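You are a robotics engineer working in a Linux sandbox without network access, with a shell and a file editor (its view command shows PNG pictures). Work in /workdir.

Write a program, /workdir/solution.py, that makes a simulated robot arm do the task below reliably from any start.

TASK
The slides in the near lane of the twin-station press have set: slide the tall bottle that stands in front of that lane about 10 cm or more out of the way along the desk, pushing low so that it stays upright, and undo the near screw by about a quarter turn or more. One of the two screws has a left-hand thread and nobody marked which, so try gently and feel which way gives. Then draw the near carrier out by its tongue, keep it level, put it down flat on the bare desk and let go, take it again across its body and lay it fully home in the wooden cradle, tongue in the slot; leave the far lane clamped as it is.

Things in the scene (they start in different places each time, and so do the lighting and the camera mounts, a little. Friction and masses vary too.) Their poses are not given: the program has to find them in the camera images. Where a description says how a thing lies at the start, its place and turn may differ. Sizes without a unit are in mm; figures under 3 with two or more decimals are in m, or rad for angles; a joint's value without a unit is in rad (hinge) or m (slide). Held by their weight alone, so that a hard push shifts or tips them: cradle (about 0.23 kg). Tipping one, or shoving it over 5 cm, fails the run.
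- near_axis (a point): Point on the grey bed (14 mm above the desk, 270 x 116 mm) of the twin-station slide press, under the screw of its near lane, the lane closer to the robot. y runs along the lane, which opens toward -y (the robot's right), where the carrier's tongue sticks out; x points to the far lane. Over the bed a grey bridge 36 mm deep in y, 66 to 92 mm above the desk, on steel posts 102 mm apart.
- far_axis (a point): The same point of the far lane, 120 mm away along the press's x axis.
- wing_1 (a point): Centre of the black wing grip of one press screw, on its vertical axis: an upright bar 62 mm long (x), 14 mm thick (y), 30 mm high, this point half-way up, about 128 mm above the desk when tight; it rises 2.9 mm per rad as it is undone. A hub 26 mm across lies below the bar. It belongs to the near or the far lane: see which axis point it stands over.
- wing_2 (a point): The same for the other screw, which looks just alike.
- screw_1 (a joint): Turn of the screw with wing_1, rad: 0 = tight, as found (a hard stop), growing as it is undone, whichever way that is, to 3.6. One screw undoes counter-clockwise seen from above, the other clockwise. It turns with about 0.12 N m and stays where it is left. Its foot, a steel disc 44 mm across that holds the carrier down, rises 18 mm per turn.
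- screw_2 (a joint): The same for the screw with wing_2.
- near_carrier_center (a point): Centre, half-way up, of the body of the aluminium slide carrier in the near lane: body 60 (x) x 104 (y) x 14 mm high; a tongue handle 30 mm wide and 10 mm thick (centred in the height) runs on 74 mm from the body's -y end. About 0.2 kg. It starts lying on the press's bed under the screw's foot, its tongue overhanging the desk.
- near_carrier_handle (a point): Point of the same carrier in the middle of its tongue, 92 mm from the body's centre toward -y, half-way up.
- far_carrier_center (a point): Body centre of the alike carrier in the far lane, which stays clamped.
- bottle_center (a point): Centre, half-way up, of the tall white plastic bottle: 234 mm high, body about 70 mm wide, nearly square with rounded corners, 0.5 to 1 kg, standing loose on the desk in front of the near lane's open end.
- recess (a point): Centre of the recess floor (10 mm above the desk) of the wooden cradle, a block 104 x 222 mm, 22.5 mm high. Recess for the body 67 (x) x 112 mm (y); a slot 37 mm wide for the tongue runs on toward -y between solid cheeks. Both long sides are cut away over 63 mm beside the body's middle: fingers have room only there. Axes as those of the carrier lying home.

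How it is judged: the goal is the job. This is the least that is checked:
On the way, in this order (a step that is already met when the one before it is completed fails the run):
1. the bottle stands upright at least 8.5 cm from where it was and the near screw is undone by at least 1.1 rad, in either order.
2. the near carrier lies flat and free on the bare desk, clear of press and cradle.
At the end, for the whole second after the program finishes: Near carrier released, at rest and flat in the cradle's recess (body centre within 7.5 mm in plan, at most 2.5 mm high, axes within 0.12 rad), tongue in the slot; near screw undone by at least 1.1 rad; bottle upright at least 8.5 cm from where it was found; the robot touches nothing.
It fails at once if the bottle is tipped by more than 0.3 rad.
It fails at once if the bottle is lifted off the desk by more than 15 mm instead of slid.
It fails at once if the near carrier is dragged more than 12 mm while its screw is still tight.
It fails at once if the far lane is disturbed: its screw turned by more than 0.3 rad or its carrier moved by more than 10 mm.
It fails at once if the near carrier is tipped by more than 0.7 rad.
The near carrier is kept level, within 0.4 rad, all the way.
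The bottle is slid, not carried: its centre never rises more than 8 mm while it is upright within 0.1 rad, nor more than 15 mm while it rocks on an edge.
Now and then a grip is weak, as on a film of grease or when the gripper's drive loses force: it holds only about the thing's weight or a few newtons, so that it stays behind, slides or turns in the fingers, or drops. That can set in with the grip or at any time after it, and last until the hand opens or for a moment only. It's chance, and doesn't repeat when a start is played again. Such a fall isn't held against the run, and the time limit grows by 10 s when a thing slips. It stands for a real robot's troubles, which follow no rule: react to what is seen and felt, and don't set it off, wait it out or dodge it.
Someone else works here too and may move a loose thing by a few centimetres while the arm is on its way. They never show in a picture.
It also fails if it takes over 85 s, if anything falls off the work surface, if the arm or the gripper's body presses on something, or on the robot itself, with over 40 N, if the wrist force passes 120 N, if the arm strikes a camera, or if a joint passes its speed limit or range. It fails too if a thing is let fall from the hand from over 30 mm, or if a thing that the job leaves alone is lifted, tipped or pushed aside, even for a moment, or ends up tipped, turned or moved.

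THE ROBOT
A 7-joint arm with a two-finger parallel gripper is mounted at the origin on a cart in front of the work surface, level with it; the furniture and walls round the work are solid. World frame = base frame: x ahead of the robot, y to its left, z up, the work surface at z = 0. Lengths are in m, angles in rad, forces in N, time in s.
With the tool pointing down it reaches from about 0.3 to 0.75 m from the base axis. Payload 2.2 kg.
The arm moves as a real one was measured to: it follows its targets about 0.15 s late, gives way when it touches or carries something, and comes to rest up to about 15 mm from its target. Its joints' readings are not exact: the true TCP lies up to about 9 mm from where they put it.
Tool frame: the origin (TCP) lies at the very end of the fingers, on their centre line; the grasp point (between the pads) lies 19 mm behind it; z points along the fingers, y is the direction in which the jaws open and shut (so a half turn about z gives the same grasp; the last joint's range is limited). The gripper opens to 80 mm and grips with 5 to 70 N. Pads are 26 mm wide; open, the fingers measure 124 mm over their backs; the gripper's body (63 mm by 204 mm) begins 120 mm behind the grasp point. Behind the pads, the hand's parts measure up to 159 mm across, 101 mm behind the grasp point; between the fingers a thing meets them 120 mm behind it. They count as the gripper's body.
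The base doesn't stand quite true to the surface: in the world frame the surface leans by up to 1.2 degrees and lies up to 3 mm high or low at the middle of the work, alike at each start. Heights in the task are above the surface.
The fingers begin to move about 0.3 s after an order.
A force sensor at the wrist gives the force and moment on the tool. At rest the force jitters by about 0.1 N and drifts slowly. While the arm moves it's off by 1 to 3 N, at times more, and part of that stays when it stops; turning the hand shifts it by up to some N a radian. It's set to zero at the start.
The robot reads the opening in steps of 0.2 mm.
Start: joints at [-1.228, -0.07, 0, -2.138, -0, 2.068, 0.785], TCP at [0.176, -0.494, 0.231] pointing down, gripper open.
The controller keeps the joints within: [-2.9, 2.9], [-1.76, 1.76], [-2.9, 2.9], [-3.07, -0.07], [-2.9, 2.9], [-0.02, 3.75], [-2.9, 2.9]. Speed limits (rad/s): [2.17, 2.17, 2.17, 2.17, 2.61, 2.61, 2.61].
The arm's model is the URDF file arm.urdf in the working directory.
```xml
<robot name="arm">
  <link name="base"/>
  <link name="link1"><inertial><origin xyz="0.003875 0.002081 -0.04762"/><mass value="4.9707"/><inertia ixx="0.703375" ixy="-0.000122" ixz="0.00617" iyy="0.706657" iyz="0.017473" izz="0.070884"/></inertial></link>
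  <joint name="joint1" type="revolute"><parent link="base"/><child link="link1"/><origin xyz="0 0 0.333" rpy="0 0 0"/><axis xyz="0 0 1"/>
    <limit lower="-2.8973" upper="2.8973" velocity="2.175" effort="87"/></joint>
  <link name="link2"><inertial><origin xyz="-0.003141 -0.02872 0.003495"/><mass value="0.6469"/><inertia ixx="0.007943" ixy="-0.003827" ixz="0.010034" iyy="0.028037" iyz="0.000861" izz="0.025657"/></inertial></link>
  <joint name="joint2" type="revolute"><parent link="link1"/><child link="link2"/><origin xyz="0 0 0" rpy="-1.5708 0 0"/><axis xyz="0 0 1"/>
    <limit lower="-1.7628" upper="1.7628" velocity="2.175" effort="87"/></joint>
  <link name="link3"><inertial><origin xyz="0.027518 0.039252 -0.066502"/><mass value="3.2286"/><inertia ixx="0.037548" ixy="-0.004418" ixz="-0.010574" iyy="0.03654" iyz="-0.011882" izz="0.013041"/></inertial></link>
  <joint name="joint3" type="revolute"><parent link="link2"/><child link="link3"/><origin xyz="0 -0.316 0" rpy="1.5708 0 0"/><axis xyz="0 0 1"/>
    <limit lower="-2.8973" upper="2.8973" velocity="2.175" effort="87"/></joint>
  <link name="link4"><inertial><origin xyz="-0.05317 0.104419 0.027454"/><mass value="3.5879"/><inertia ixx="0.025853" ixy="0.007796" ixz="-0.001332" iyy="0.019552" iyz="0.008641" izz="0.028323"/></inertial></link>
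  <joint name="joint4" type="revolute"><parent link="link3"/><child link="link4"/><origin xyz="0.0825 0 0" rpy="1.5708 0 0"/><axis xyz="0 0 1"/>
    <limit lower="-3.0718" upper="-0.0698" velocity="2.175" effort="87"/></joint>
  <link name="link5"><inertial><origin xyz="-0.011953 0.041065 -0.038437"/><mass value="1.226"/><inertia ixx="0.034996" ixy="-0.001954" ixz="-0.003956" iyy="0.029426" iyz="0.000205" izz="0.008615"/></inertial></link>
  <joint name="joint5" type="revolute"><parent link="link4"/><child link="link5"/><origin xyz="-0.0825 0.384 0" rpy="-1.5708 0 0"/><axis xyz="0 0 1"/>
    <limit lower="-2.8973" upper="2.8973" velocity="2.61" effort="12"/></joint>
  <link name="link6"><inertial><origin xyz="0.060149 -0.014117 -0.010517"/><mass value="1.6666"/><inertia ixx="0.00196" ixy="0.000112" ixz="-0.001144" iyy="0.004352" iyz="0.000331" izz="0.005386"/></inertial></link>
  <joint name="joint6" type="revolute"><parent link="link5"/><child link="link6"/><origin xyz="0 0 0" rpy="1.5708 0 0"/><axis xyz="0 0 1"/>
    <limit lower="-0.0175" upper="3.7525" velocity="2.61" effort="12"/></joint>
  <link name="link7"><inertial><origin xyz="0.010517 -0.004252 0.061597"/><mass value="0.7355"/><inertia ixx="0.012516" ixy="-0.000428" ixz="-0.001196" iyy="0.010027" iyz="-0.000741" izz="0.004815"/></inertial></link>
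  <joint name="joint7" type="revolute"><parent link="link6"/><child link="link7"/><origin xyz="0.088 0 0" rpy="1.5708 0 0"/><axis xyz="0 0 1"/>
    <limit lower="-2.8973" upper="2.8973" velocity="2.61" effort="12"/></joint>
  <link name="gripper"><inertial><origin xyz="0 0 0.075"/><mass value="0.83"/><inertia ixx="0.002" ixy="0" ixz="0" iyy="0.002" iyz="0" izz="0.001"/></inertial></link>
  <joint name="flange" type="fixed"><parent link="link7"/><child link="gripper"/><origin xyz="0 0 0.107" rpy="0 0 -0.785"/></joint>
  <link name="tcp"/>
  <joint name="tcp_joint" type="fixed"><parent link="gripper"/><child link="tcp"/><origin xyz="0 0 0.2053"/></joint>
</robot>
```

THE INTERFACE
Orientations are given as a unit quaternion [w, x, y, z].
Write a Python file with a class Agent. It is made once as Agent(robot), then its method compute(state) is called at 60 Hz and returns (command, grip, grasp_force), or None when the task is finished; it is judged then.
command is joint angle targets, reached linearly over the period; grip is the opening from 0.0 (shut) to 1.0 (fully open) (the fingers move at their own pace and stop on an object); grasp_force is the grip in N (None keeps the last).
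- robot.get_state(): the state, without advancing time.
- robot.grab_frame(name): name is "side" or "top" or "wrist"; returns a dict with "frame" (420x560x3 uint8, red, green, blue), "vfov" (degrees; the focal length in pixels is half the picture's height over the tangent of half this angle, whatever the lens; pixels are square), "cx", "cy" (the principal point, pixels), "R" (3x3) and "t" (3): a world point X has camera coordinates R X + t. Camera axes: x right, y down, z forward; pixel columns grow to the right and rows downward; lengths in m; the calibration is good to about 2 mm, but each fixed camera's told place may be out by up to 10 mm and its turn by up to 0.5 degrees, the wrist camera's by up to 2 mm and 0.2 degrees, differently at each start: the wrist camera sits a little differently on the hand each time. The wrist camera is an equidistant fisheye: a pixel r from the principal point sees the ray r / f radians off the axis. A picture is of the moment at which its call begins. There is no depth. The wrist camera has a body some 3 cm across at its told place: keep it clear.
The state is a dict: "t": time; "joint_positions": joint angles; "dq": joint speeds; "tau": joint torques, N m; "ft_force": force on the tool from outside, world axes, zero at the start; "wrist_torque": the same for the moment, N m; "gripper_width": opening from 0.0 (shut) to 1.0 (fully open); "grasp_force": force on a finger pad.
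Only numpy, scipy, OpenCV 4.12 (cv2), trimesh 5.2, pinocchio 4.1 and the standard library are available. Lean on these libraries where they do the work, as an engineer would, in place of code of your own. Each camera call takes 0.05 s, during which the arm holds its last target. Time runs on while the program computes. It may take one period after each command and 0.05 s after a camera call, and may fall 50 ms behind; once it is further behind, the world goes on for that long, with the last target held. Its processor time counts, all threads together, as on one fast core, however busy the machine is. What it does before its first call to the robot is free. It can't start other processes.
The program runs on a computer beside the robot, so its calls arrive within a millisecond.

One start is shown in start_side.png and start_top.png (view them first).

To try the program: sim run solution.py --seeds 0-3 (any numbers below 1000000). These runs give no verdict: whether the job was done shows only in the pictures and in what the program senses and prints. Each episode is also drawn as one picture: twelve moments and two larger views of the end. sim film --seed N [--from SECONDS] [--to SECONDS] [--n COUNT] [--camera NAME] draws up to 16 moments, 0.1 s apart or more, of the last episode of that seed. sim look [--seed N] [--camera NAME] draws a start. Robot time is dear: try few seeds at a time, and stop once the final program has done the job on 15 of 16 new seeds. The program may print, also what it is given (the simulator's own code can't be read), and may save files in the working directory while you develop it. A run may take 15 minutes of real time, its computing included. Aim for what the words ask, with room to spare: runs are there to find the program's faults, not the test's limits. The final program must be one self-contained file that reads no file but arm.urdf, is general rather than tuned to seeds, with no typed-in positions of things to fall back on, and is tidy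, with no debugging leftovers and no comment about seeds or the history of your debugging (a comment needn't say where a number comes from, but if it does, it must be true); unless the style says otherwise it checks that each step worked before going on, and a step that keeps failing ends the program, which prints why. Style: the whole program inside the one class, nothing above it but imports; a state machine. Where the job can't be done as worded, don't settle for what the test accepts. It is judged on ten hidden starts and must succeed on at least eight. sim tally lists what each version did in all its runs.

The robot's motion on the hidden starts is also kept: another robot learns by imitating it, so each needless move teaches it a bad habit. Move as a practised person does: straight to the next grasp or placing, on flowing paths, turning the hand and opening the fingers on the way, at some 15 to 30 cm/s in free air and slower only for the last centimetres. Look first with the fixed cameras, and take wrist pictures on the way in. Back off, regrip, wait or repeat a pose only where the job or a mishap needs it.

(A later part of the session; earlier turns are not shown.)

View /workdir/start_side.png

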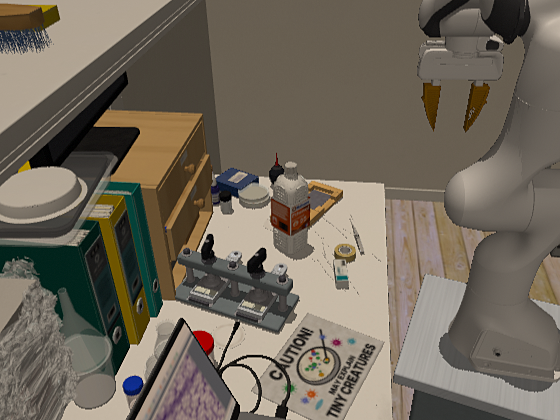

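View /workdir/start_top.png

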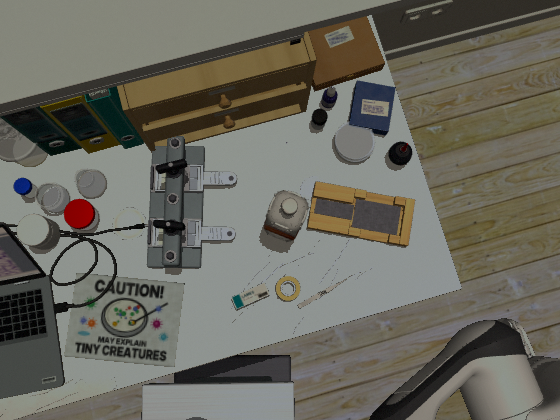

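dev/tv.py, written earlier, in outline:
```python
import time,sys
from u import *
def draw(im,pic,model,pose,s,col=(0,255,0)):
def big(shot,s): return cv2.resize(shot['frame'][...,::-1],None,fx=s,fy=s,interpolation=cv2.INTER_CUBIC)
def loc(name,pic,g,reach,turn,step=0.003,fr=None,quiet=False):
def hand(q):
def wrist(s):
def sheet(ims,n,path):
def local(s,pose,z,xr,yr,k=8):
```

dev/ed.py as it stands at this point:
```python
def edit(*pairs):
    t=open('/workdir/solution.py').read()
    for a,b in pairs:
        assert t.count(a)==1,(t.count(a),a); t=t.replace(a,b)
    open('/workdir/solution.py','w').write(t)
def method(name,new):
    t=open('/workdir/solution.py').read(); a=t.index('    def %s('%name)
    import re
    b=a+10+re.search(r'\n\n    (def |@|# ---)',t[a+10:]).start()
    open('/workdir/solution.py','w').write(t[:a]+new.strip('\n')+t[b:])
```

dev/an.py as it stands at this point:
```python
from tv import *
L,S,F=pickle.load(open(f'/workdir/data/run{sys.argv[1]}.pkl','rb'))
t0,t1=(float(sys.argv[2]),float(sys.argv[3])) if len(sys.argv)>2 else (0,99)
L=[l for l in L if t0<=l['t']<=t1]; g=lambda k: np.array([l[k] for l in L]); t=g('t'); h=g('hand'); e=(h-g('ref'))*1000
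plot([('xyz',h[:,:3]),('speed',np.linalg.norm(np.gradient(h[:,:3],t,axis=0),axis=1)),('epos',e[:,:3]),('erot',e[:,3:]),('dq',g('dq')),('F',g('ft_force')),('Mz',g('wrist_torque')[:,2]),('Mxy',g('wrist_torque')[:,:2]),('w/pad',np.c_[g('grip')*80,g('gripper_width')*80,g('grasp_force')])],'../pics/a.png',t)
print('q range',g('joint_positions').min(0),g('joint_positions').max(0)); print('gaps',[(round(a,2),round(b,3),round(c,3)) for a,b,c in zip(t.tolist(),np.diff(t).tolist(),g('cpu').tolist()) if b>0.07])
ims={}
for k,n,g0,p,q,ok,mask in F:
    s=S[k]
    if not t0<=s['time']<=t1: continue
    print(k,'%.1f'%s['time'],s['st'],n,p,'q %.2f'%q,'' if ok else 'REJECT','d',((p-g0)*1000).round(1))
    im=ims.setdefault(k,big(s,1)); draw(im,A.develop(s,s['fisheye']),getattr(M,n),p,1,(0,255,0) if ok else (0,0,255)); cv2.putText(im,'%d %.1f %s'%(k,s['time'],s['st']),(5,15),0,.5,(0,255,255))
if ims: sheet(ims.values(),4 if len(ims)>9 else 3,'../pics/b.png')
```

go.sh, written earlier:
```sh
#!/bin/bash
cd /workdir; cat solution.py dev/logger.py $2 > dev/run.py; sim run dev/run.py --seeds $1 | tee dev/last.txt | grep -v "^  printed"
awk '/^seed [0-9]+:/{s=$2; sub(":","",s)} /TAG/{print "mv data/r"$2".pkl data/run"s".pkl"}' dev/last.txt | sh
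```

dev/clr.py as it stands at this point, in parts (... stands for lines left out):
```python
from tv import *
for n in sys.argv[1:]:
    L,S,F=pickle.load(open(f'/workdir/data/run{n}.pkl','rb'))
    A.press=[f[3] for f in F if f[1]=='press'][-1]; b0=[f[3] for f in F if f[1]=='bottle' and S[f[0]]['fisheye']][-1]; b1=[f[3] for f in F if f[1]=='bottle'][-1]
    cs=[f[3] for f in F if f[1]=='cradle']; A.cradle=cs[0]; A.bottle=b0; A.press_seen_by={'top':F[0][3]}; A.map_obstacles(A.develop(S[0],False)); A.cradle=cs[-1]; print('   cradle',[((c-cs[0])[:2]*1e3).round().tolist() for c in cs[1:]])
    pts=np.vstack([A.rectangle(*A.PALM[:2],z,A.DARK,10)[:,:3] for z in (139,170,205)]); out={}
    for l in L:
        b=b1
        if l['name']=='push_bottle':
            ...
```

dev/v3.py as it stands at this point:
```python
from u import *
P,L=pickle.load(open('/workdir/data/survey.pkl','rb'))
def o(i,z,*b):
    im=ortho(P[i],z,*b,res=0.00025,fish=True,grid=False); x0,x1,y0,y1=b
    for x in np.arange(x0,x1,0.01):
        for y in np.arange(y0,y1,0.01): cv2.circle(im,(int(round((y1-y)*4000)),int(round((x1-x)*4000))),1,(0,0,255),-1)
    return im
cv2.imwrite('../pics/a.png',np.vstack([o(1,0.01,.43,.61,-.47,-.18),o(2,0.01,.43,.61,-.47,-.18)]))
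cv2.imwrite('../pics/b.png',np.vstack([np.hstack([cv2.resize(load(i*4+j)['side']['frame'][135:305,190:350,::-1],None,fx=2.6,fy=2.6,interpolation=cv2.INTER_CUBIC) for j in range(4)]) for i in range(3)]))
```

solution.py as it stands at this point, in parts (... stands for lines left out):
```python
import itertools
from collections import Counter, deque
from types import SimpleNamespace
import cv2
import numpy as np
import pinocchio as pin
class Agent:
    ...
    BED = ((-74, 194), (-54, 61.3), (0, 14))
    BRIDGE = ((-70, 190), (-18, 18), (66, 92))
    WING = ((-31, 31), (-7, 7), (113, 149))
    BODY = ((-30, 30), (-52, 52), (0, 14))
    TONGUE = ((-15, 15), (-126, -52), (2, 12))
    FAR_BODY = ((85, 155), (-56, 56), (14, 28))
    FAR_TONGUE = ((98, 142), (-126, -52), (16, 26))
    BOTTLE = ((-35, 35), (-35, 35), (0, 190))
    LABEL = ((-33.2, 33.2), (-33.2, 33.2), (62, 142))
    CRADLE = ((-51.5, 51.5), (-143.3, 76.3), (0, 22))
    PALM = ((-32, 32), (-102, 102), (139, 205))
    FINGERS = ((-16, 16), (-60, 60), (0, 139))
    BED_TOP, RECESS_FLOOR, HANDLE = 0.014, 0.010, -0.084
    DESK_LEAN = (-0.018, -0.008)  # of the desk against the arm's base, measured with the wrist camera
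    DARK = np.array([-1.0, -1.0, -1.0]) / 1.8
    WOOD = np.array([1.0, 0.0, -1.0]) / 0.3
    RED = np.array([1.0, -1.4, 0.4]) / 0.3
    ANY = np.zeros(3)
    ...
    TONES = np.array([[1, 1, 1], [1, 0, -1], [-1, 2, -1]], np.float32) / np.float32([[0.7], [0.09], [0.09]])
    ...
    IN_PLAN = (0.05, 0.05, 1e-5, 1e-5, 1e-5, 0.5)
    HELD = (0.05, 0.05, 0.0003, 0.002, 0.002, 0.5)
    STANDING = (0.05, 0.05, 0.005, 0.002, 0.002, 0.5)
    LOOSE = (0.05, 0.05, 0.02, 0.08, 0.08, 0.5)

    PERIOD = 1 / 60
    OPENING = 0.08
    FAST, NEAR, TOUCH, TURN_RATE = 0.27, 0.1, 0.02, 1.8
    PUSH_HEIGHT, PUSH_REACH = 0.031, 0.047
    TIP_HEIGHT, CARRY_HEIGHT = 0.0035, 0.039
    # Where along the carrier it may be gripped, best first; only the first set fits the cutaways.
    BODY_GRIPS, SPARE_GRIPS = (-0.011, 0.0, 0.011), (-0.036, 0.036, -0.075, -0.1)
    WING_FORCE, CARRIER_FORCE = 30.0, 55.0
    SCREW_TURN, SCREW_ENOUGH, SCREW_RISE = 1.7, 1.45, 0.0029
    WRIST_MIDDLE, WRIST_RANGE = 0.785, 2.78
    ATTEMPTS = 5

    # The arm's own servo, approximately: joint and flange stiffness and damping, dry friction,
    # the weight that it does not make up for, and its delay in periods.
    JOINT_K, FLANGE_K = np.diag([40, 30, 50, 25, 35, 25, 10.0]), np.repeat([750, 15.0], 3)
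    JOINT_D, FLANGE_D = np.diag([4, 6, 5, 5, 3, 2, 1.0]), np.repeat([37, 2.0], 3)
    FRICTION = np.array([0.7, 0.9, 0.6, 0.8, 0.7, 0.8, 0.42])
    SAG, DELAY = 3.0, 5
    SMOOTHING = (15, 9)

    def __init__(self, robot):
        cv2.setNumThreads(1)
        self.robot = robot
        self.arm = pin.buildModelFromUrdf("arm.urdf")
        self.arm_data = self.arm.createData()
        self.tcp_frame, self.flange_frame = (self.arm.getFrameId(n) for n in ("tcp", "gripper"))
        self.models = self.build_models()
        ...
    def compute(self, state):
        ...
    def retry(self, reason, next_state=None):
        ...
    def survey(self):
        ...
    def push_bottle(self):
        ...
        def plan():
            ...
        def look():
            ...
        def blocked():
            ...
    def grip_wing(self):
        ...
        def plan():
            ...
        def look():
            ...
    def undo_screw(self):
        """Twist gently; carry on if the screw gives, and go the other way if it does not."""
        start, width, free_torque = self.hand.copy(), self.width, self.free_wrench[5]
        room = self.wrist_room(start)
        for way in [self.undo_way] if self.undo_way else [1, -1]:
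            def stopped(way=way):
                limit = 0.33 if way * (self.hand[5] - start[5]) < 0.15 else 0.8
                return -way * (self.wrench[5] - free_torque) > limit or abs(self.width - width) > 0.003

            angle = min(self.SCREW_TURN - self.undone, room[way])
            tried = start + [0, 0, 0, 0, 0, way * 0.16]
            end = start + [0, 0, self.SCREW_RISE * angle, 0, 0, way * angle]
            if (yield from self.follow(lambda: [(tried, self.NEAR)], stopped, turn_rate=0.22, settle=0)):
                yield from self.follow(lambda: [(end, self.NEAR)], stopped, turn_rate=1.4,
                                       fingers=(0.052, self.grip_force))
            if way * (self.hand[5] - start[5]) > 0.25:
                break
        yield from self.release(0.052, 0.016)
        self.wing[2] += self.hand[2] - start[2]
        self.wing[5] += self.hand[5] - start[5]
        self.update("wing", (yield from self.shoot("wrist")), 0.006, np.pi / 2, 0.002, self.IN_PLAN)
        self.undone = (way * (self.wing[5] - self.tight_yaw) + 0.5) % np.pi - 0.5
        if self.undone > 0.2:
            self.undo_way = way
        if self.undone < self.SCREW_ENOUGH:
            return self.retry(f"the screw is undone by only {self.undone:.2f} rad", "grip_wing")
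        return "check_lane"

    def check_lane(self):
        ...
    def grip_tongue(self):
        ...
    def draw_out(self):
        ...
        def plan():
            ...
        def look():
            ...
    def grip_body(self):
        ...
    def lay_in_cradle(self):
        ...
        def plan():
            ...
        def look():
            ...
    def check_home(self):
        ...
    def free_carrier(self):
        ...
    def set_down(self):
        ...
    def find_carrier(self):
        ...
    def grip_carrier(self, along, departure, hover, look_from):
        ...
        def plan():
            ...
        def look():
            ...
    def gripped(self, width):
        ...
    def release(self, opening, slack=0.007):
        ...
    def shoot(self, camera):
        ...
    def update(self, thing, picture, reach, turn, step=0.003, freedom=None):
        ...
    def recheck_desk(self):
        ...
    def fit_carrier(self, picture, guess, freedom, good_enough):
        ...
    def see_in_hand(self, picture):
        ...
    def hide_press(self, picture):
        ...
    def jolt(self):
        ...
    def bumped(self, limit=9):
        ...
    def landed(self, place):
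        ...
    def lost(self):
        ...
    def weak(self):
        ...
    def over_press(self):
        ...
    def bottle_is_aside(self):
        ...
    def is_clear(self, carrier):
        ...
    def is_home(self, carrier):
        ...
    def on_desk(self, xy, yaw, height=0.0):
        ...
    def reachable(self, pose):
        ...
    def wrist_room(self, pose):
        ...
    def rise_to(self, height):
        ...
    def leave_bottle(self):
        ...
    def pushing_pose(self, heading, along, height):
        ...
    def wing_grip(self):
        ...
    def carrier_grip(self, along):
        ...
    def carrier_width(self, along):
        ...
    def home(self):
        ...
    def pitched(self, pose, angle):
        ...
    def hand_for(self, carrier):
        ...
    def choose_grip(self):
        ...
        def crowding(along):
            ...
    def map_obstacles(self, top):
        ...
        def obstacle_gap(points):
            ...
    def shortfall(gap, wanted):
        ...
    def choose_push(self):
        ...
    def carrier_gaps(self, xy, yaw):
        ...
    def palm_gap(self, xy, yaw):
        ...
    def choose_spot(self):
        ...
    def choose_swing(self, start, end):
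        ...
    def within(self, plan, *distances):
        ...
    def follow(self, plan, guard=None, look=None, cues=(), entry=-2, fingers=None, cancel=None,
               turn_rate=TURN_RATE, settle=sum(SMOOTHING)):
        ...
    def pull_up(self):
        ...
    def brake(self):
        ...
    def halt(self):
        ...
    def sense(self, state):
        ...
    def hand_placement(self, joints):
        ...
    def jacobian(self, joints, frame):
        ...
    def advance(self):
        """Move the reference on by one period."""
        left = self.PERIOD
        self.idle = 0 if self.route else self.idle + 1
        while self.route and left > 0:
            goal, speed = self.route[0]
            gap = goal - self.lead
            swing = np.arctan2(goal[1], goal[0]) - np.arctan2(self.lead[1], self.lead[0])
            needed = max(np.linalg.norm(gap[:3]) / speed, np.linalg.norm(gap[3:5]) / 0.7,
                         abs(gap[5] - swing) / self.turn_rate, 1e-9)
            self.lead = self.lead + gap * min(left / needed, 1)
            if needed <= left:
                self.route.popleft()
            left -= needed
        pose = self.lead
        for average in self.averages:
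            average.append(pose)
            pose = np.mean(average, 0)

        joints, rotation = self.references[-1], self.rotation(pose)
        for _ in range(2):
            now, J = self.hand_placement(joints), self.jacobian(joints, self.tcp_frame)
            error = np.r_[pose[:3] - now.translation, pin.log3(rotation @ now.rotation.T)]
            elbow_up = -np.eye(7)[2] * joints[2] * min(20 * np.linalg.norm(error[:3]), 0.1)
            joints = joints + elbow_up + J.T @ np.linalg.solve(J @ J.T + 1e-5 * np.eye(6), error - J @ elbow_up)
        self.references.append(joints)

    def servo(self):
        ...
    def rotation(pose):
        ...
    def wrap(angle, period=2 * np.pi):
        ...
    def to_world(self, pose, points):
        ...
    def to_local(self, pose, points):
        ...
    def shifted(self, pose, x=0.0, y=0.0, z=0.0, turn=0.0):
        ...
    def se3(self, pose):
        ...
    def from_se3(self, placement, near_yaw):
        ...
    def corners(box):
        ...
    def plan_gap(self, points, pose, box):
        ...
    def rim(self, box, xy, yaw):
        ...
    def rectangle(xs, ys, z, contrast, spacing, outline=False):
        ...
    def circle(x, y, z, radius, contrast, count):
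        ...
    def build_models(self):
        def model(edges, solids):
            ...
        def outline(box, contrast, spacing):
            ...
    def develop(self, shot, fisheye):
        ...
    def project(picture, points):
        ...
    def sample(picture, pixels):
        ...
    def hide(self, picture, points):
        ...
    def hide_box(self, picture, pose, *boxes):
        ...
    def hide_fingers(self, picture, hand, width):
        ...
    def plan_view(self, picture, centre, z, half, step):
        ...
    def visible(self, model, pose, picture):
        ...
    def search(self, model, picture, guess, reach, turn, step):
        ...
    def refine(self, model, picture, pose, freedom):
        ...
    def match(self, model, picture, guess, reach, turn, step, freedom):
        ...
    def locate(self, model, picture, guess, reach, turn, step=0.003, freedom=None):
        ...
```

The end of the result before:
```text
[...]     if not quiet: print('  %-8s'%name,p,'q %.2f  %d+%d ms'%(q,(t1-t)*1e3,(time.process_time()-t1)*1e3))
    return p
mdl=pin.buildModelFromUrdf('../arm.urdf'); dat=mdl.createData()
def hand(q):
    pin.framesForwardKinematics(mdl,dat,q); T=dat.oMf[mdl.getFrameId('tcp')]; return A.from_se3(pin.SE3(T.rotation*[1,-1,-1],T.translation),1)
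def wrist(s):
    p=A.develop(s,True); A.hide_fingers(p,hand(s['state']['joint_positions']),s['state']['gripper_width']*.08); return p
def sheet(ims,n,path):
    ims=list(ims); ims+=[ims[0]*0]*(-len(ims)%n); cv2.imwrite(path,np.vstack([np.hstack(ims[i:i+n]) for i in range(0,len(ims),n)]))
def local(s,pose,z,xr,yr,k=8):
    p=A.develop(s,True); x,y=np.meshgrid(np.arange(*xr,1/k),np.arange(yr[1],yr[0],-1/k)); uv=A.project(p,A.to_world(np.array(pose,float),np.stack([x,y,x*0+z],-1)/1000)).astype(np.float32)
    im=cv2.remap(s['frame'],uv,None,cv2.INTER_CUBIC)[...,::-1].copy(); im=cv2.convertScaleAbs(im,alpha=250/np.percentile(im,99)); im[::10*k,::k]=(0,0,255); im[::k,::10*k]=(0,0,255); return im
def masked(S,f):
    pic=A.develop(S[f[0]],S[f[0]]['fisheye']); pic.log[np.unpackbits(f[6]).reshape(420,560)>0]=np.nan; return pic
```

```bash
cd /workdir/dev && export OMP_NUM_THREADS=1 && cat > t9.py <<'E'
from tv import *
import os, copy
class R:
    def __init__(s,d): s.d=d
    def grab_frame(s,n): return s.d[n]
    def get_state(s): return s.d['state']
os.chdir('/workdir')
def one(i):
    d=load(i); a=Agent(R(d)); out=[]
    for _ in range(3): a.compute(d['state'])
    b0=a.bottle.copy(); rng=np.random.default_rng(i)
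    for trial in range(5):
        a.sense(d['state']); a.halt(); a.bottle=b0.copy()
        if trial: a.bottle[:2]+=rng.uniform(-.035,.035,2)
        g=a.push_bottle(); next(g); Q=[]; E=[]
        def run(n):
            while a.route or a.idle<n:
                a.advance(); Q.append(a.references[-1]); p=np.mean(a.averages[1],0); h=a.from_se3(a.hand_placement(Q[-1]),p[5]); E.append(h-p)
        h,l=a.choose_push(); run(20); a.bottle[:2]+=l*np.array([np.cos(h),np.sin(h)]); a.hand=a.lead.copy()
        g=a.grip_wing(); next(g); run(24)
        Q=np.array(Q); E=np.abs(E); V=np.abs(np.diff(Q,axis=0))*60; Ac=np.abs(np.diff(Q,2,axis=0))*3600
        out.append(np.r_[V.max(0),Ac.max(),Q[:,3].min(),Q[:,5].max(),np.abs(Q[:,6]).max(),np.abs(Q[:,2]).max(),E[:,:3].max()*1e3,E[:,3:].max()*1e3])
    out=np.array(out); r=out.max(0); r[8]=out[:,8].min(); return r
from multiprocessing import Pool
np.set_printoptions(precision=2)
with Pool(4) as p: r=np.array(p.map(one,range(32)))
if len(sys.argv)>1: print(r)
print('max',r.max(0),'q4',r[:,8].min()); print('med',np.median(r,0))
E
python t9.py v
```

```text
[[  0.79   0.84   0.34   0.72   0.59   1.11   2.1   10.93  -2.96   3.3    2.42   0.13   0.     0.  ]
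 [  0.81   0.83   0.35   0.72   0.38   1.28   1.83   8.67  -2.95   3.3    2.19   0.11   0.     0.  ]
 [  1.06   0.8    1.35   0.72   1.92   1.1    2.15  64.69  -2.95   3.3    2.81   0.14   0.02   0.03]
 [  0.69   0.83   0.56   0.67   0.75   1.07   2.14  12.03  -2.94   3.3    2.82   0.13   0.01   0.01]
 [  0.78   0.85   0.43   0.72   0.64   1.11   2.1   15.98  -2.95   3.3    2.39   0.13   0.     0.01]
 [  0.81   0.83   0.33   0.73   0.48   1.1    2.1   15.47  -2.96   3.3    2.43   0.13   0.01   0.02]
 [  0.76   0.85   0.42   0.71   0.62   1.11   2.11  14.77  -2.95   3.3    2.41   0.12   0.     0.  ]
 [  0.84   0.83   0.33   0.73   0.51   1.11   2.09  10.54  -2.96   3.3    2.4    0.12   0.     0.  ]
 [  0.8    0.83   0.38   0.72   0.39   1.16   1.9    9.46  -2.95   3.3    2.22   0.11   0.01   0.01]
 [  0.74   0.83   0.39   0.71   0.4    1.27   1.99  28.08  -2.92   3.26   2.29   0.09   0.02   0.02]
 [  0.76   0.84   0.54   0.72   0.7    1.11   2.14  11.96  -2.94   3.29   2.77   0.12   0.01   0.01]
 [  0.87   0.76   0.37   0.75   0.64   1.09   2.09  12.12  -2.97   3.28   2.43   0.17   0.     0.  ]
 [  0.83   0.82   0.35   0.73   0.6    1.2    2.08  11.73  -2.96   3.3    2.39   0.13   0.     0.  ]
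 [  1.02   0.84   1.22   0.73   2.36   1.35   2.11 100.57  -2.96   3.3    2.8    0.11   0.05   0.08]
 [  0.74   0.84   0.61   0.71   0.65   1.21   2.    39.1   -2.92   3.27   2.3    0.1    0.02   0.03]
 [  0.79   0.82   0.35   0.72   0.61   1.11   2.09  11.27  -2.95   3.31   2.38   0.13   0.     0.  ]
 [  1.1    0.84   1.44   0.72   3.16   1.26   2.41 127.    -2.95   3.3    2.82   0.13   0.08   0.11]
 [  0.89   0.83   0.56   0.71   1.39   1.19   2.1   77.93  -2.95   3.3    2.61   0.12   0.05   0.06]
 [  0.81   0.85   0.35   0.72   0.6    1.23   2.09  11.44  -2.95   3.3    2.38   0.12   0.     0.  ]
 [  0.83   0.8    0.36   0.73   0.63   1.26   2.09  11.46  -2.96   3.3    2.38   0.12   0.01   0.01]
 [  0.81   0.82   0.4    0.73   0.51   1.28   2.08   8.45  -2.96   3.3    2.45   0.11   0.     0.  ]
 [  0.78   0.85   0.33   0.72   0.49   1.12   2.1   10.06  -2.95   3.3    2.37   0.12   0.     0.  ]
 [  0.8    0.83   0.32   0.72   0.53   1.34   2.09  10.43  -2.95   3.3    2.47   0.12   0.     0.01]
 [  0.79   0.83   0.34   0.72   0.56   1.11   2.1   10.81  -2.95   3.3    2.43   0.13   0.     0.  ]
 [  0.79   0.86   0.34   0.72   0.53   1.11   2.09  10.7   -2.95   3.3    2.45   0.13   0.     0.  ]
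 [  0.82   0.82   0.48   0.72   1.2    1.21   2.09  27.31  -2.96   3.3    2.55   0.13   0.02   0.02]
 [  0.79   0.84   0.69   0.71   0.92   1.1    2.11  18.93  -2.95   3.3    2.8    0.14   0.01   0.01]
 [  0.75   0.84   0.64   0.71   1.06   1.11   2.1   34.31  -2.95   3.29   2.47   0.12   0.02   0.02]
 [  0.83   0.82   0.34   0.73   0.6    1.33   2.1   10.9   -2.96   3.31   2.37   0.12   0.     0.  ]
 [  4.93   0.76   4.52   0.68   4.02   1.17   3.03 182.38  -2.96   3.3    2.95   0.14   0.1    0.13]
 [  0.75   0.84   0.82   0.72   0.99   1.11   2.18  15.9   -2.95   3.3    2.83   0.15   0.     0.  ]
 [  0.57   0.79   0.59   0.58   0.75   1.23   2.04  11.97  -2.93   3.28   2.8    0.1    0.01   0.01]]
max [  4.93   0.86   4.52   0.75   4.02   1.35   3.03 182.38  -2.92   3.31   2.95   0.17   0.1    0.13] q4 -2.971961619475348
med [ 0.8   0.83  0.4   0.72  0.62  1.14  2.1  12.   -2.95  3.3   2.43  0.12  0.    0.01]
```

```bash
cd /workdir/dev && export OMP_NUM_THREADS=1 && cp ../solution.py /tmp/base.py && for d in "1e-4, 1e-3" "1e-4, 5e-3" "1e-4, 2e-2" "1e-4, 0.1" "1e-4, 0.3"; do cp /tmp/base.py ../solution.py; python - <<E
from ed import *
edit(("J @ J.T + 1e-5 * np.eye(6)","J @ J.T + np.diag(np.repeat([$d], 3))"))
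E
echo $d; python t9.py; done; cp /tmp/base.py ../solution.py
```

```text
1e-4, 1e-3
max [ 1.2   0.86  0.98  0.75  0.71  1.35  2.14 12.91 -2.92  3.31  2.82  0.17  0.1   1.36] q4 -2.9719618772101226
med [ 0.79  0.83  0.33  0.72  0.52  1.14  2.09 10.84 -2.95  3.3   2.43  0.13  0.01  0.18]
1e-4, 5e-3
max [ 0.87  0.86  0.43  0.75  0.67  1.35  2.13 12.91 -2.92  3.31  2.81  0.17  0.03  1.99] q4 -2.971961432076067
med [ 0.79  0.83  0.31  0.72  0.49  1.14  2.09 10.85 -2.95  3.3   2.42  0.13  0.01  0.38]
1e-4, 2e-2
max [ 0.87  0.86  0.34  0.75  0.63  1.35  2.14 13.28 -2.92  3.31  2.79  0.17  0.01  2.58] q4 -2.97195239330493
med [ 0.79  0.83  0.29  0.72  0.48  1.14  2.09 11.04 -2.95  3.3   2.42  0.13  0.01  1.55]
1e-4, 0.1
max [ 0.86  0.85  0.34  0.75  0.58  1.35  2.24 12.9  -2.92  3.31  2.76  0.17  0.02 10.61] q4 -2.971781635243391
med [ 0.79  0.83  0.24  0.72  0.46  1.14  2.14 11.25 -2.95  3.3   2.42  0.13  0.01  8.62]
1e-4, 0.3
max [ 0.86  0.85  0.36  0.75  0.64  1.36  2.24  9.87 -2.92  3.31  2.73  0.18  0.02 24.48] q4 -2.971035857602582
med [ 0.79  0.83  0.22  0.72  0.43  1.14  2.17  8.86 -2.95  3.3   2.41  0.13  0.02 22.05]
```

```bash
cd /workdir/dev && export OMP_NUM_THREADS=1 && python - <<'E'
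from ed import *
edit(("joints = joints + elbow_up + J.T @ np.linalg.solve(J @ J.T + 1e-5 * np.eye(6), error - J @ elbow_up)","joints = joints + elbow_up + J.T @ np.linalg.solve(J @ J.T + self.IK_DAMPING, error - J @ elbow_up)"),
("    SMOOTHING = (15, 9)\n","    SMOOTHING = (15, 9)\n    IK_DAMPING = np.diag(np.repeat([1e-4, 1e-2], 3))  # near a singularity the orientation gives way\n"),
("0.27, 0.1, 0.02, 1.8","0.27, 0.1, 0.02, 1.65"),
("fingers=(0.052, self.grip_force)","fingers=(0.05, self.grip_force)"),
("self.release(0.052, 0.016)","self.release(0.05, 0.016)"))
E
python t9.py; cat > t10.py <<'E'
from tv import *
ims=[]
for n in sys.argv[1:]:
    L,S,F=pickle.load(open(f'/workdir/data/run{n}.pkl','rb'))
    t0=S[0]['t']; R=np.array(S[0]['R']); c0=None; row=[]
    for f in F:
        s=S[f[0]]
        if f[1]=='cradle' and not s['fisheye']:
            c=f[3].copy(); c[:3]+=R.T@(np.array(s['t'])-t0); c0=c if c0 is None else c0
            row.append((round(s['time'],1),((c-c0)[[0,1,5]]*1e3).round().tolist()))
            if len(row) in (2,3): ims.append(s['frame'][...,::-1])
    print(n,row)
sheet(ims,4,'../pics/a.png')
E
python t10.py 26 30 9 20
```

View /workdir/pics/a.png

```text
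max [ 0.87  0.85  0.34  0.73  0.62  1.33  1.98 12.13 -2.92  3.31  2.8   0.17  0.02  2.26] q4 -2.971965636337737
med [ 0.78  0.83  0.28  0.71  0.46  1.11  1.95 10.09 -2.95  3.3   2.42  0.13  0.01  0.66]
26 [(0.0, [0.0, 0.0, 0.0]), (2.3, [0.0, 0.0, -0.0]), (10.6, [-2.0, -7.0, -88.0]), (13.1, [-2.0, -7.0, -89.0])]
30 [(0.0, [0.0, 0.0, 0.0]), (2.4, [0.0, 0.0, -0.0]), (10.9, [-0.0, 1.0, 1.0]), (13.3, [-0.0, 1.0, 1.0])]
9 [(0.0, [0.0, 0.0, 0.0]), (2.3, [0.0, -0.0, 0.0]), (10.5, [-19.0, -11.0, 0.0]), (13.3, [-19.0, -11.0, 0.0])]
20 [(0.0, [0.0, 0.0, 0.0]), (2.2, [0.0, 0.0, -0.0]), (10.3, [-21.0, 16.0, -0.0]), (13.2, [-21.0, 16.0, -0.0])]
```

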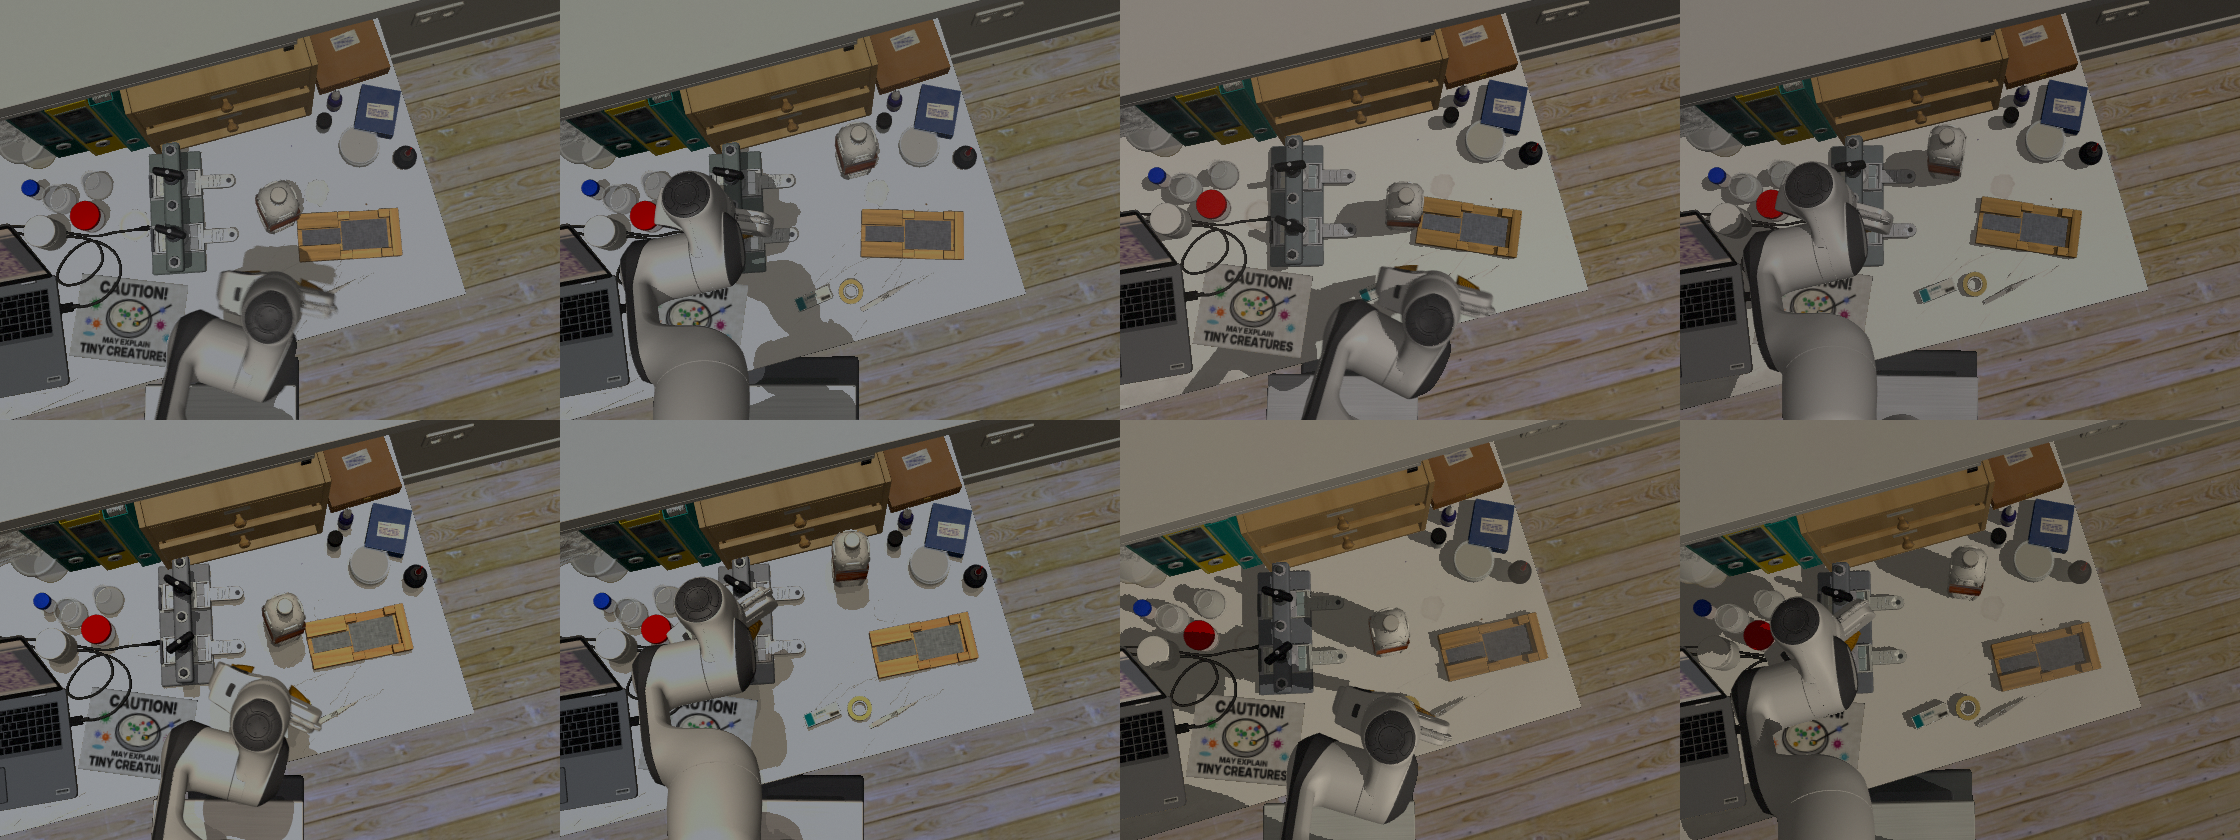

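```bash
cd /workdir/dev && export OMP_NUM_THREADS=1 && ./go.sh 0,1,3 dev/faults.py; cat last.txt | grep printed
```

```text
seed 0: ran (25.83 s, 1.2 s of it while the program computed)
  peaks (forces smoothed over 0.04 s; joint_speed as a share of its limit): {'wrist_N': 7.84, 'joint_speed': 0.79}
       INJECT ('undo_screw', 1.0, 'weak', 9) 9.1
       INJECT ('draw_out', 0.1, 'weak', 9) 13.4
       INJECT ('lay_in_cradle', 1.35, 'open', 0.15) 19.0
    20.0 s: lay_in_cradle: the carrier slipped from the fingers; trying again
    21.5 s: find_carrier: the carrier is not to be seen; trying again
    22.2 s: find_carrier: the carrier is not to be seen; trying again
    22.9 s: find_carrier: the carrier is not to be seen; trying again
    23.6 s: find_carrier: the carrier is not to be seen; trying again
    24.3 s: giving up, find_carrier keeps failing: the carrier is not to be seen
    TAG 88604920 survey@0.0 push_bottle@0.1 grip_wing@5.1 undo_screw@8.1 check_lane@10.6 grip_tongue@10.7 draw_out@13.3 grip_body@15.7 lay_in_cradle@17.6 find_carrier@20.0 failed@24.3
    undone 1.70 way 1 bottle [0.134, 0.133] [ 0.621 -0.134] lane [ 0.166 -0.255] home [  52.4 -104.2   41.3    2.2    2.3 1010.9]
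    minq {'carrier': 0.14, 'bottle': 0.54, 'cradle': 0.91, 'wing': 0.92, 'press': 0.5}
seed 1: ran (44.49 s, 0.94 s of it while the program computed)
  peaks (forces smoothed over 0.04 s; joint_speed as a share of its limit): {'wrist_N': 5.33, 'joint_speed': 0.7}
       INJECT ('draw_out', 0.65, 'open', 0.15) 14.9
    15.6 s: draw_out: the carrier did not come along to the desk; trying again
       INJECT ('lay_in_cradle', 0.15, 'weak', 9) 22.5
    22.7 s: lay_in_cradle: the grip went weak; trying again
       INJECT ('lay_in_cradle', 1.65, 'open', 0.15) 27.9
    28.6 s: lay_in_cradle: the grip went weak; trying again
    30.4 s: find_carrier: the fingers have no room beside the carrier's middle; trying again
    43.1 s: the carrier lies home in the cradle
    TAG 25581428 survey@0.0 push_bottle@0.1 grip_wing@5.4 undo_screw@8.3 check_lane@11.3 grip_tongue@11.4 draw_out@14.2 find_carrier@15.6 grip_tongue@17.2 draw_out@18.8 grip_body@20.4 lay_in_cradle@22.3 set_down@22.7 find_carrier@23.4 grip_body@24.8 lay_in_cradle@26.3 set_down@28.6 find_carrier@28.9 free_carrier@30.4 set_down@34.2 find_carrier@35.2 grip_body@36.8 lay_in_cradle@38.6 check_home@41.8 done@43.1
    undone 1.67 way -1 bottle [0.149, 0.132] [ 0.641 -0.134] lane [ 0.143 -0.284] home [-0.9 -0.2 10.8  2.   1.5 -2.6]
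    minq {'cradle': 0.2, 'wing': 0.84, 'carrier': 0.43, 'bottle': 0.74, 'press': 0.63}
seed 3: ran (38.33 s, 0.84 s of it while the program computed)
  peaks (forces smoothed over 0.04 s; joint_speed as a share of its limit): {'wrist_N': 7.08, 'joint_speed': 0.81}; upsets: ['cradle was moved 25 mm at 1.5 s']
       INJECT ('draw_out', 0.2, 'open', 0.15) 14.5
    15.2 s: draw_out: the carrier did not come along to the desk; trying again
       INJECT ('lay_in_cradle', 0.75, 'open', 0.15) 23.1
    23.8 s: lay_in_cradle: the grip went weak; trying again
    25.6 s: find_carrier: the fingers have no room beside the carrier's middle; trying again
       INJECT ('lay_in_cradle', 0.8, 'weak', 9) 33.3
    36.9 s: the carrier lies home in the cradle
    TAG 33486016 survey@0.0 push_bottle@0.1 grip_wing@5.3 undo_screw@8.3 check_lane@11.3 grip_tongue@11.4 draw_out@14.3 find_carrier@15.2 grip_tongue@16.5 draw_out@18.3 grip_body@20.4 lay_in_cradle@22.4 set_down@23.8 find_carrier@24.1 free_carrier@25.6 set_down@28.2 find_carrier@29.2 grip_body@30.8 lay_in_cradle@32.5 check_home@35.6 done@36.9
    undone 1.67 way -1 bottle [0.123, 0.124] [ 0.625 -0.157] lane [ 0.157 -0.253] home [-0.4 -0.9 14.  -1.   2.3  7.8]
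    minq {'cradle': 0.9, 'carrier': 0.3, 'bottle': 0.6, 'press': 0.78, 'wing': 0.81}
seed 0 drawn, picture: /workdir/pics/film_54_0.png
seed 1 drawn, picture: /workdir/pics/film_54_1.png
seed 3 drawn, picture: /workdir/pics/film_54_3.png
3 run
  printed:
  printed:
  printed:
```

```bash
cd /workdir/dev && export OMP_NUM_THREADS=1 && for i in 0 1 3; do cp ../data/run$i.pkl ../data/flt${i}b.pkl; done; python an.py 0 17 25
```

View /workdir/pics/b.png

View /workdir/pics/film_54_3.png

```text
q range [-0.569   0.0269 -0.1426 -2.5925 -0.0504  1.9107 -0.7706] [-0.0613  0.4509  0.0207 -1.7448  0.1444  2.7225  1.7766]
gaps [(19.48, 0.1, 0.108), (21.52, 0.167, 0.173), (22.23, 0.167, 0.174), (22.93, 0.167, 0.172), (23.62, 0.158, 0.157)]
16 19.4 lay_in_cradle carrier [ 0.4967 -0.2908  0.0463 -0.0216 -0.0109 -2.5013] q 0.23 REJECT d [ 12.6 -26.9   0.7  -0.2  -0.1  10.1]
16 19.4 lay_in_cradle carrier [ 0.4961 -0.2898  0.0437 -0.0334  0.021  -2.4996] q 0.26 REJECT d [ 12.  -25.8  -2.  -12.   31.7  11.9]
16 19.4 lay_in_cradle carrier [ 0.4761 -0.287   0.0476  0.0831 -0.0505 -2.4946] q 0.29 REJECT d [ -8.  -23.1   1.9  23.6 -98.7  17. ]
16 19.4 lay_in_cradle carrier [ 0.4939 -0.2825  0.0446 -0.0771 -0.0971 -2.5028] q 0.26 REJECT d [  9.8 -18.6  -1.   25.1 -27.4   8.4]
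16 19.4 lay_in_cradle carrier [ 0.483  -0.2907  0.0398  0.2095  0.1185 -2.4694] q 0.16 REJECT d [ -1.1 -26.8  -5.8  53.1  -0.4  42.5]
16 19.4 lay_in_cradle carrier [ 0.4853 -0.2691  0.0406 -0.1101 -0.2576 -2.4867] q 0.65  d [   1.2   -5.2   -5.1   89.  -117.2   24.3]
16 19.4 lay_in_cradle cradle [ 0.5078 -0.3597  0.0058 -0.018  -0.008   2.9204] q 0.91  d [-0.6 -2.8 -0.5 -0.  -0.   8.7]
17 21.5 find_carrier carrier [ 0.5168 -0.3514  0.0207 -0.018  -0.008  -1.6132] q 0.20 REJECT d [ 13.1  -0.7   5.3  -0.    0.  -61.2]
17 21.5 find_carrier carrier [ 0.5015 -0.3584  0.0266 -0.0284 -0.1028 -1.5973] q 0.15 REJECT d [ -2.3  -7.6  11.1 -10.4 -94.8 -45.4]
17 21.5 find_carrier carrier [ 0.5168 -0.3515  0.0208 -0.0313  0.0051 -1.606 ] q 0.20 REJECT d [ 13.1  -0.7   5.3 -11.5 -86.9 -53.2]
17 21.5 find_carrier carrier [ 0.5051 -0.347   0.0196 -0.0131 -0.1263 -1.5765] q 0.15 REJECT d [  1.4   3.8   4.1   3.  -18.3 -25.5]
17 21.5 find_carrier carrier [ 0.5177 -0.3532  0.0184  0.0031  0.0623 -1.6175] q 0.18 REJECT d [  14.    -2.4    2.9   25.  -149.7  -63.6]
17 21.5 find_carrier carrier [ 0.505  -0.3385  0.0263 -0.0736 -0.2993 -1.5797] q 0.23 REJECT d [  1.2  12.2  10.8 -60.1 -71.3 -29.8]
18 22.2 find_carrier carrier [ 0.4404 -0.3013  0.0136 -0.018  -0.008  -2.1584] q 0.26 REJECT d [ -0.4   0.5  -0.5   0.   -0.  -35.1]
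18 22.2 find_carrier carrier [ 0.4406 -0.302   0.0148 -0.017  -0.0195 -2.159 ] q 0.24 REJECT d [ -0.2  -0.2   0.7   1.  -11.5 -35.7]
18 22.2 find_carrier carrier [ 0.4476 -0.3095  0.0161  0.0238  0.0921 -2.1499] q 0.31 REJECT d [  6.8  -7.7   2.  -10.7  14.9 -26. ]
18 22.2 find_carrier carrier [ 0.4405 -0.297   0.0246 -0.0829 -0.1207 -2.13  ] q 0.22 REJECT d [ -0.2   4.8  10.5 -12.4 -27.6  -7.2]
18 22.2 find_carrier carrier [ 0.448  -0.3112  0.0081  0.116   0.1766 -2.1514] q 0.24 REJECT d [  7.2  -9.4  -6.   18.4  -2.6 -26.8]
18 22.2 find_carrier carrier [ 0.4472 -0.3156  0.0025 -0.1676 -0.1651 -2.1254] q 0.14 REJECT d [  6.5 -13.8 -11.6 -34.3  30.3  -3.2]
19 22.9 find_carrier carrier [ 0.4409 -0.3     0.0156 -0.018  -0.008  -2.142 ] q 0.24 REJECT d [  0.2   1.7   1.6   0.    0.  -18.7]
19 22.9 find_carrier carrier [ 0.4437 -0.3029  0.0212  0.0001 -0.0236 -2.1444] q 0.26 REJECT d [  3.   -1.2   7.1  18.1 -15.6 -21.1]
19 22.9 find_carrier carrier [ 0.4462 -0.3032  0.0207  0.0549 -0.0147 -2.1329] q 0.24 REJECT d [  5.5  -1.4   6.6  20.3 -91.8  -9. ]
19 22.9 find_carrier carrier [ 0.4341 -0.288   0.0043 -0.0326 -0.0469 -2.1203] q 0.27 REJECT d [-6.6 13.7 -9.8 37.9 46.2  2.5]
19 22.9 find_carrier carrier [ 0.447  -0.3064  0.0037  0.1222  0.2349 -2.1149] q 0.26 REJECT d [  6.3  -4.7 -10.4  24.6  55.8   9.6]
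19 22.9 find_carrier carrier [ 0.4293 -0.274   0.005  -0.0716 -0.1786 -2.0689] q 0.24 REJECT d [-11.4  27.7  -9.   61.7  16.8  53.3]
20 23.6 find_carrier carrier [ 0.4392 -0.3052  0.0184 -0.0179 -0.0079 -2.188 ] q 0.21 REJECT d [ 1.9  0.1  4.2  0.1  0.1 -7.5]
20 23.6 find_carrier carrier [ 0.4408 -0.3069  0.0231 -0.0072 -0.0106 -2.1897] q 0.24 REJECT d [ 3.5 -1.6  8.9 10.8 -2.6 -9.2]
20 23.6 find_carrier carrier [ 0.4393 -0.3064  0.0118  0.0608  0.0351 -2.1952] q 0.24 REJECT d [  2.1  -1.1  -2.3  21.5 -38.9 -14.2]
20 23.6 find_carrier carrier [ 0.4323 -0.2997  0.013  -0.0565 -0.102  -2.1947] q 0.25 REJECT d [ -5.    5.6  -1.2  18.8 -12.  -14.7]
20 23.6 find_carrier carrier [ 0.4439 -0.3103  0.0099  0.1149  0.1877 -2.1704] q 0.28 REJECT d [ 6.7 -5.1 -4.3  6.8 15.4 11.2]
20 23.6 find_carrier carrier [ 0.4198 -0.2949  0.0127 -0.1474 -0.2213 -2.2474] q 0.19 REJECT d [-17.4  10.4  -1.4  -3.6 -32.9 -68. ]
21 24.3 find_carrier carrier [ 0.4556 -0.2608  0.0143 -0.018  -0.0081 -1.7536] q 0.34 REJECT d [ 0.9  2.4  0.7 -0.  -0.1 26.9]
21 24.3 find_carrier carrier [ 0.4587 -0.2746  0.0377 -0.0396 -0.1291 -1.8298] q 0.40 REJECT d [   4.   -11.3   24.2  -21.6 -121.1  -49.3]
21 24.3 find_carrier carrier [ 0.4581 -0.2774  0.0391  0.1189 -0.1704 -1.8602] q 0.38 REJECT d [   3.4  -14.1   25.6  116.  -260.2  -78.9]
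21 24.3 find_carrier carrier [ 0.4605 -0.2721  0.0433 -0.0817 -0.1524 -1.7977] q 0.40 REJECT d [  5.8  -8.9  29.8 -43.  -46.6 -18. ]
21 24.3 find_carrier carrier [ 0.4668 -0.2765  0.024   0.0358  0.2671 -1.724 ] q 0.26 REJECT d [ 12.1 -13.3  10.5   7.8  60.   58.3]
21 24.3 find_carrier carrier [ 0.4433 -0.254   0.0051 -0.025  -0.1732 -1.8151] q 0.36 REJECT d [-11.4   9.3  -8.4  38.6  50.  -36.4]
```

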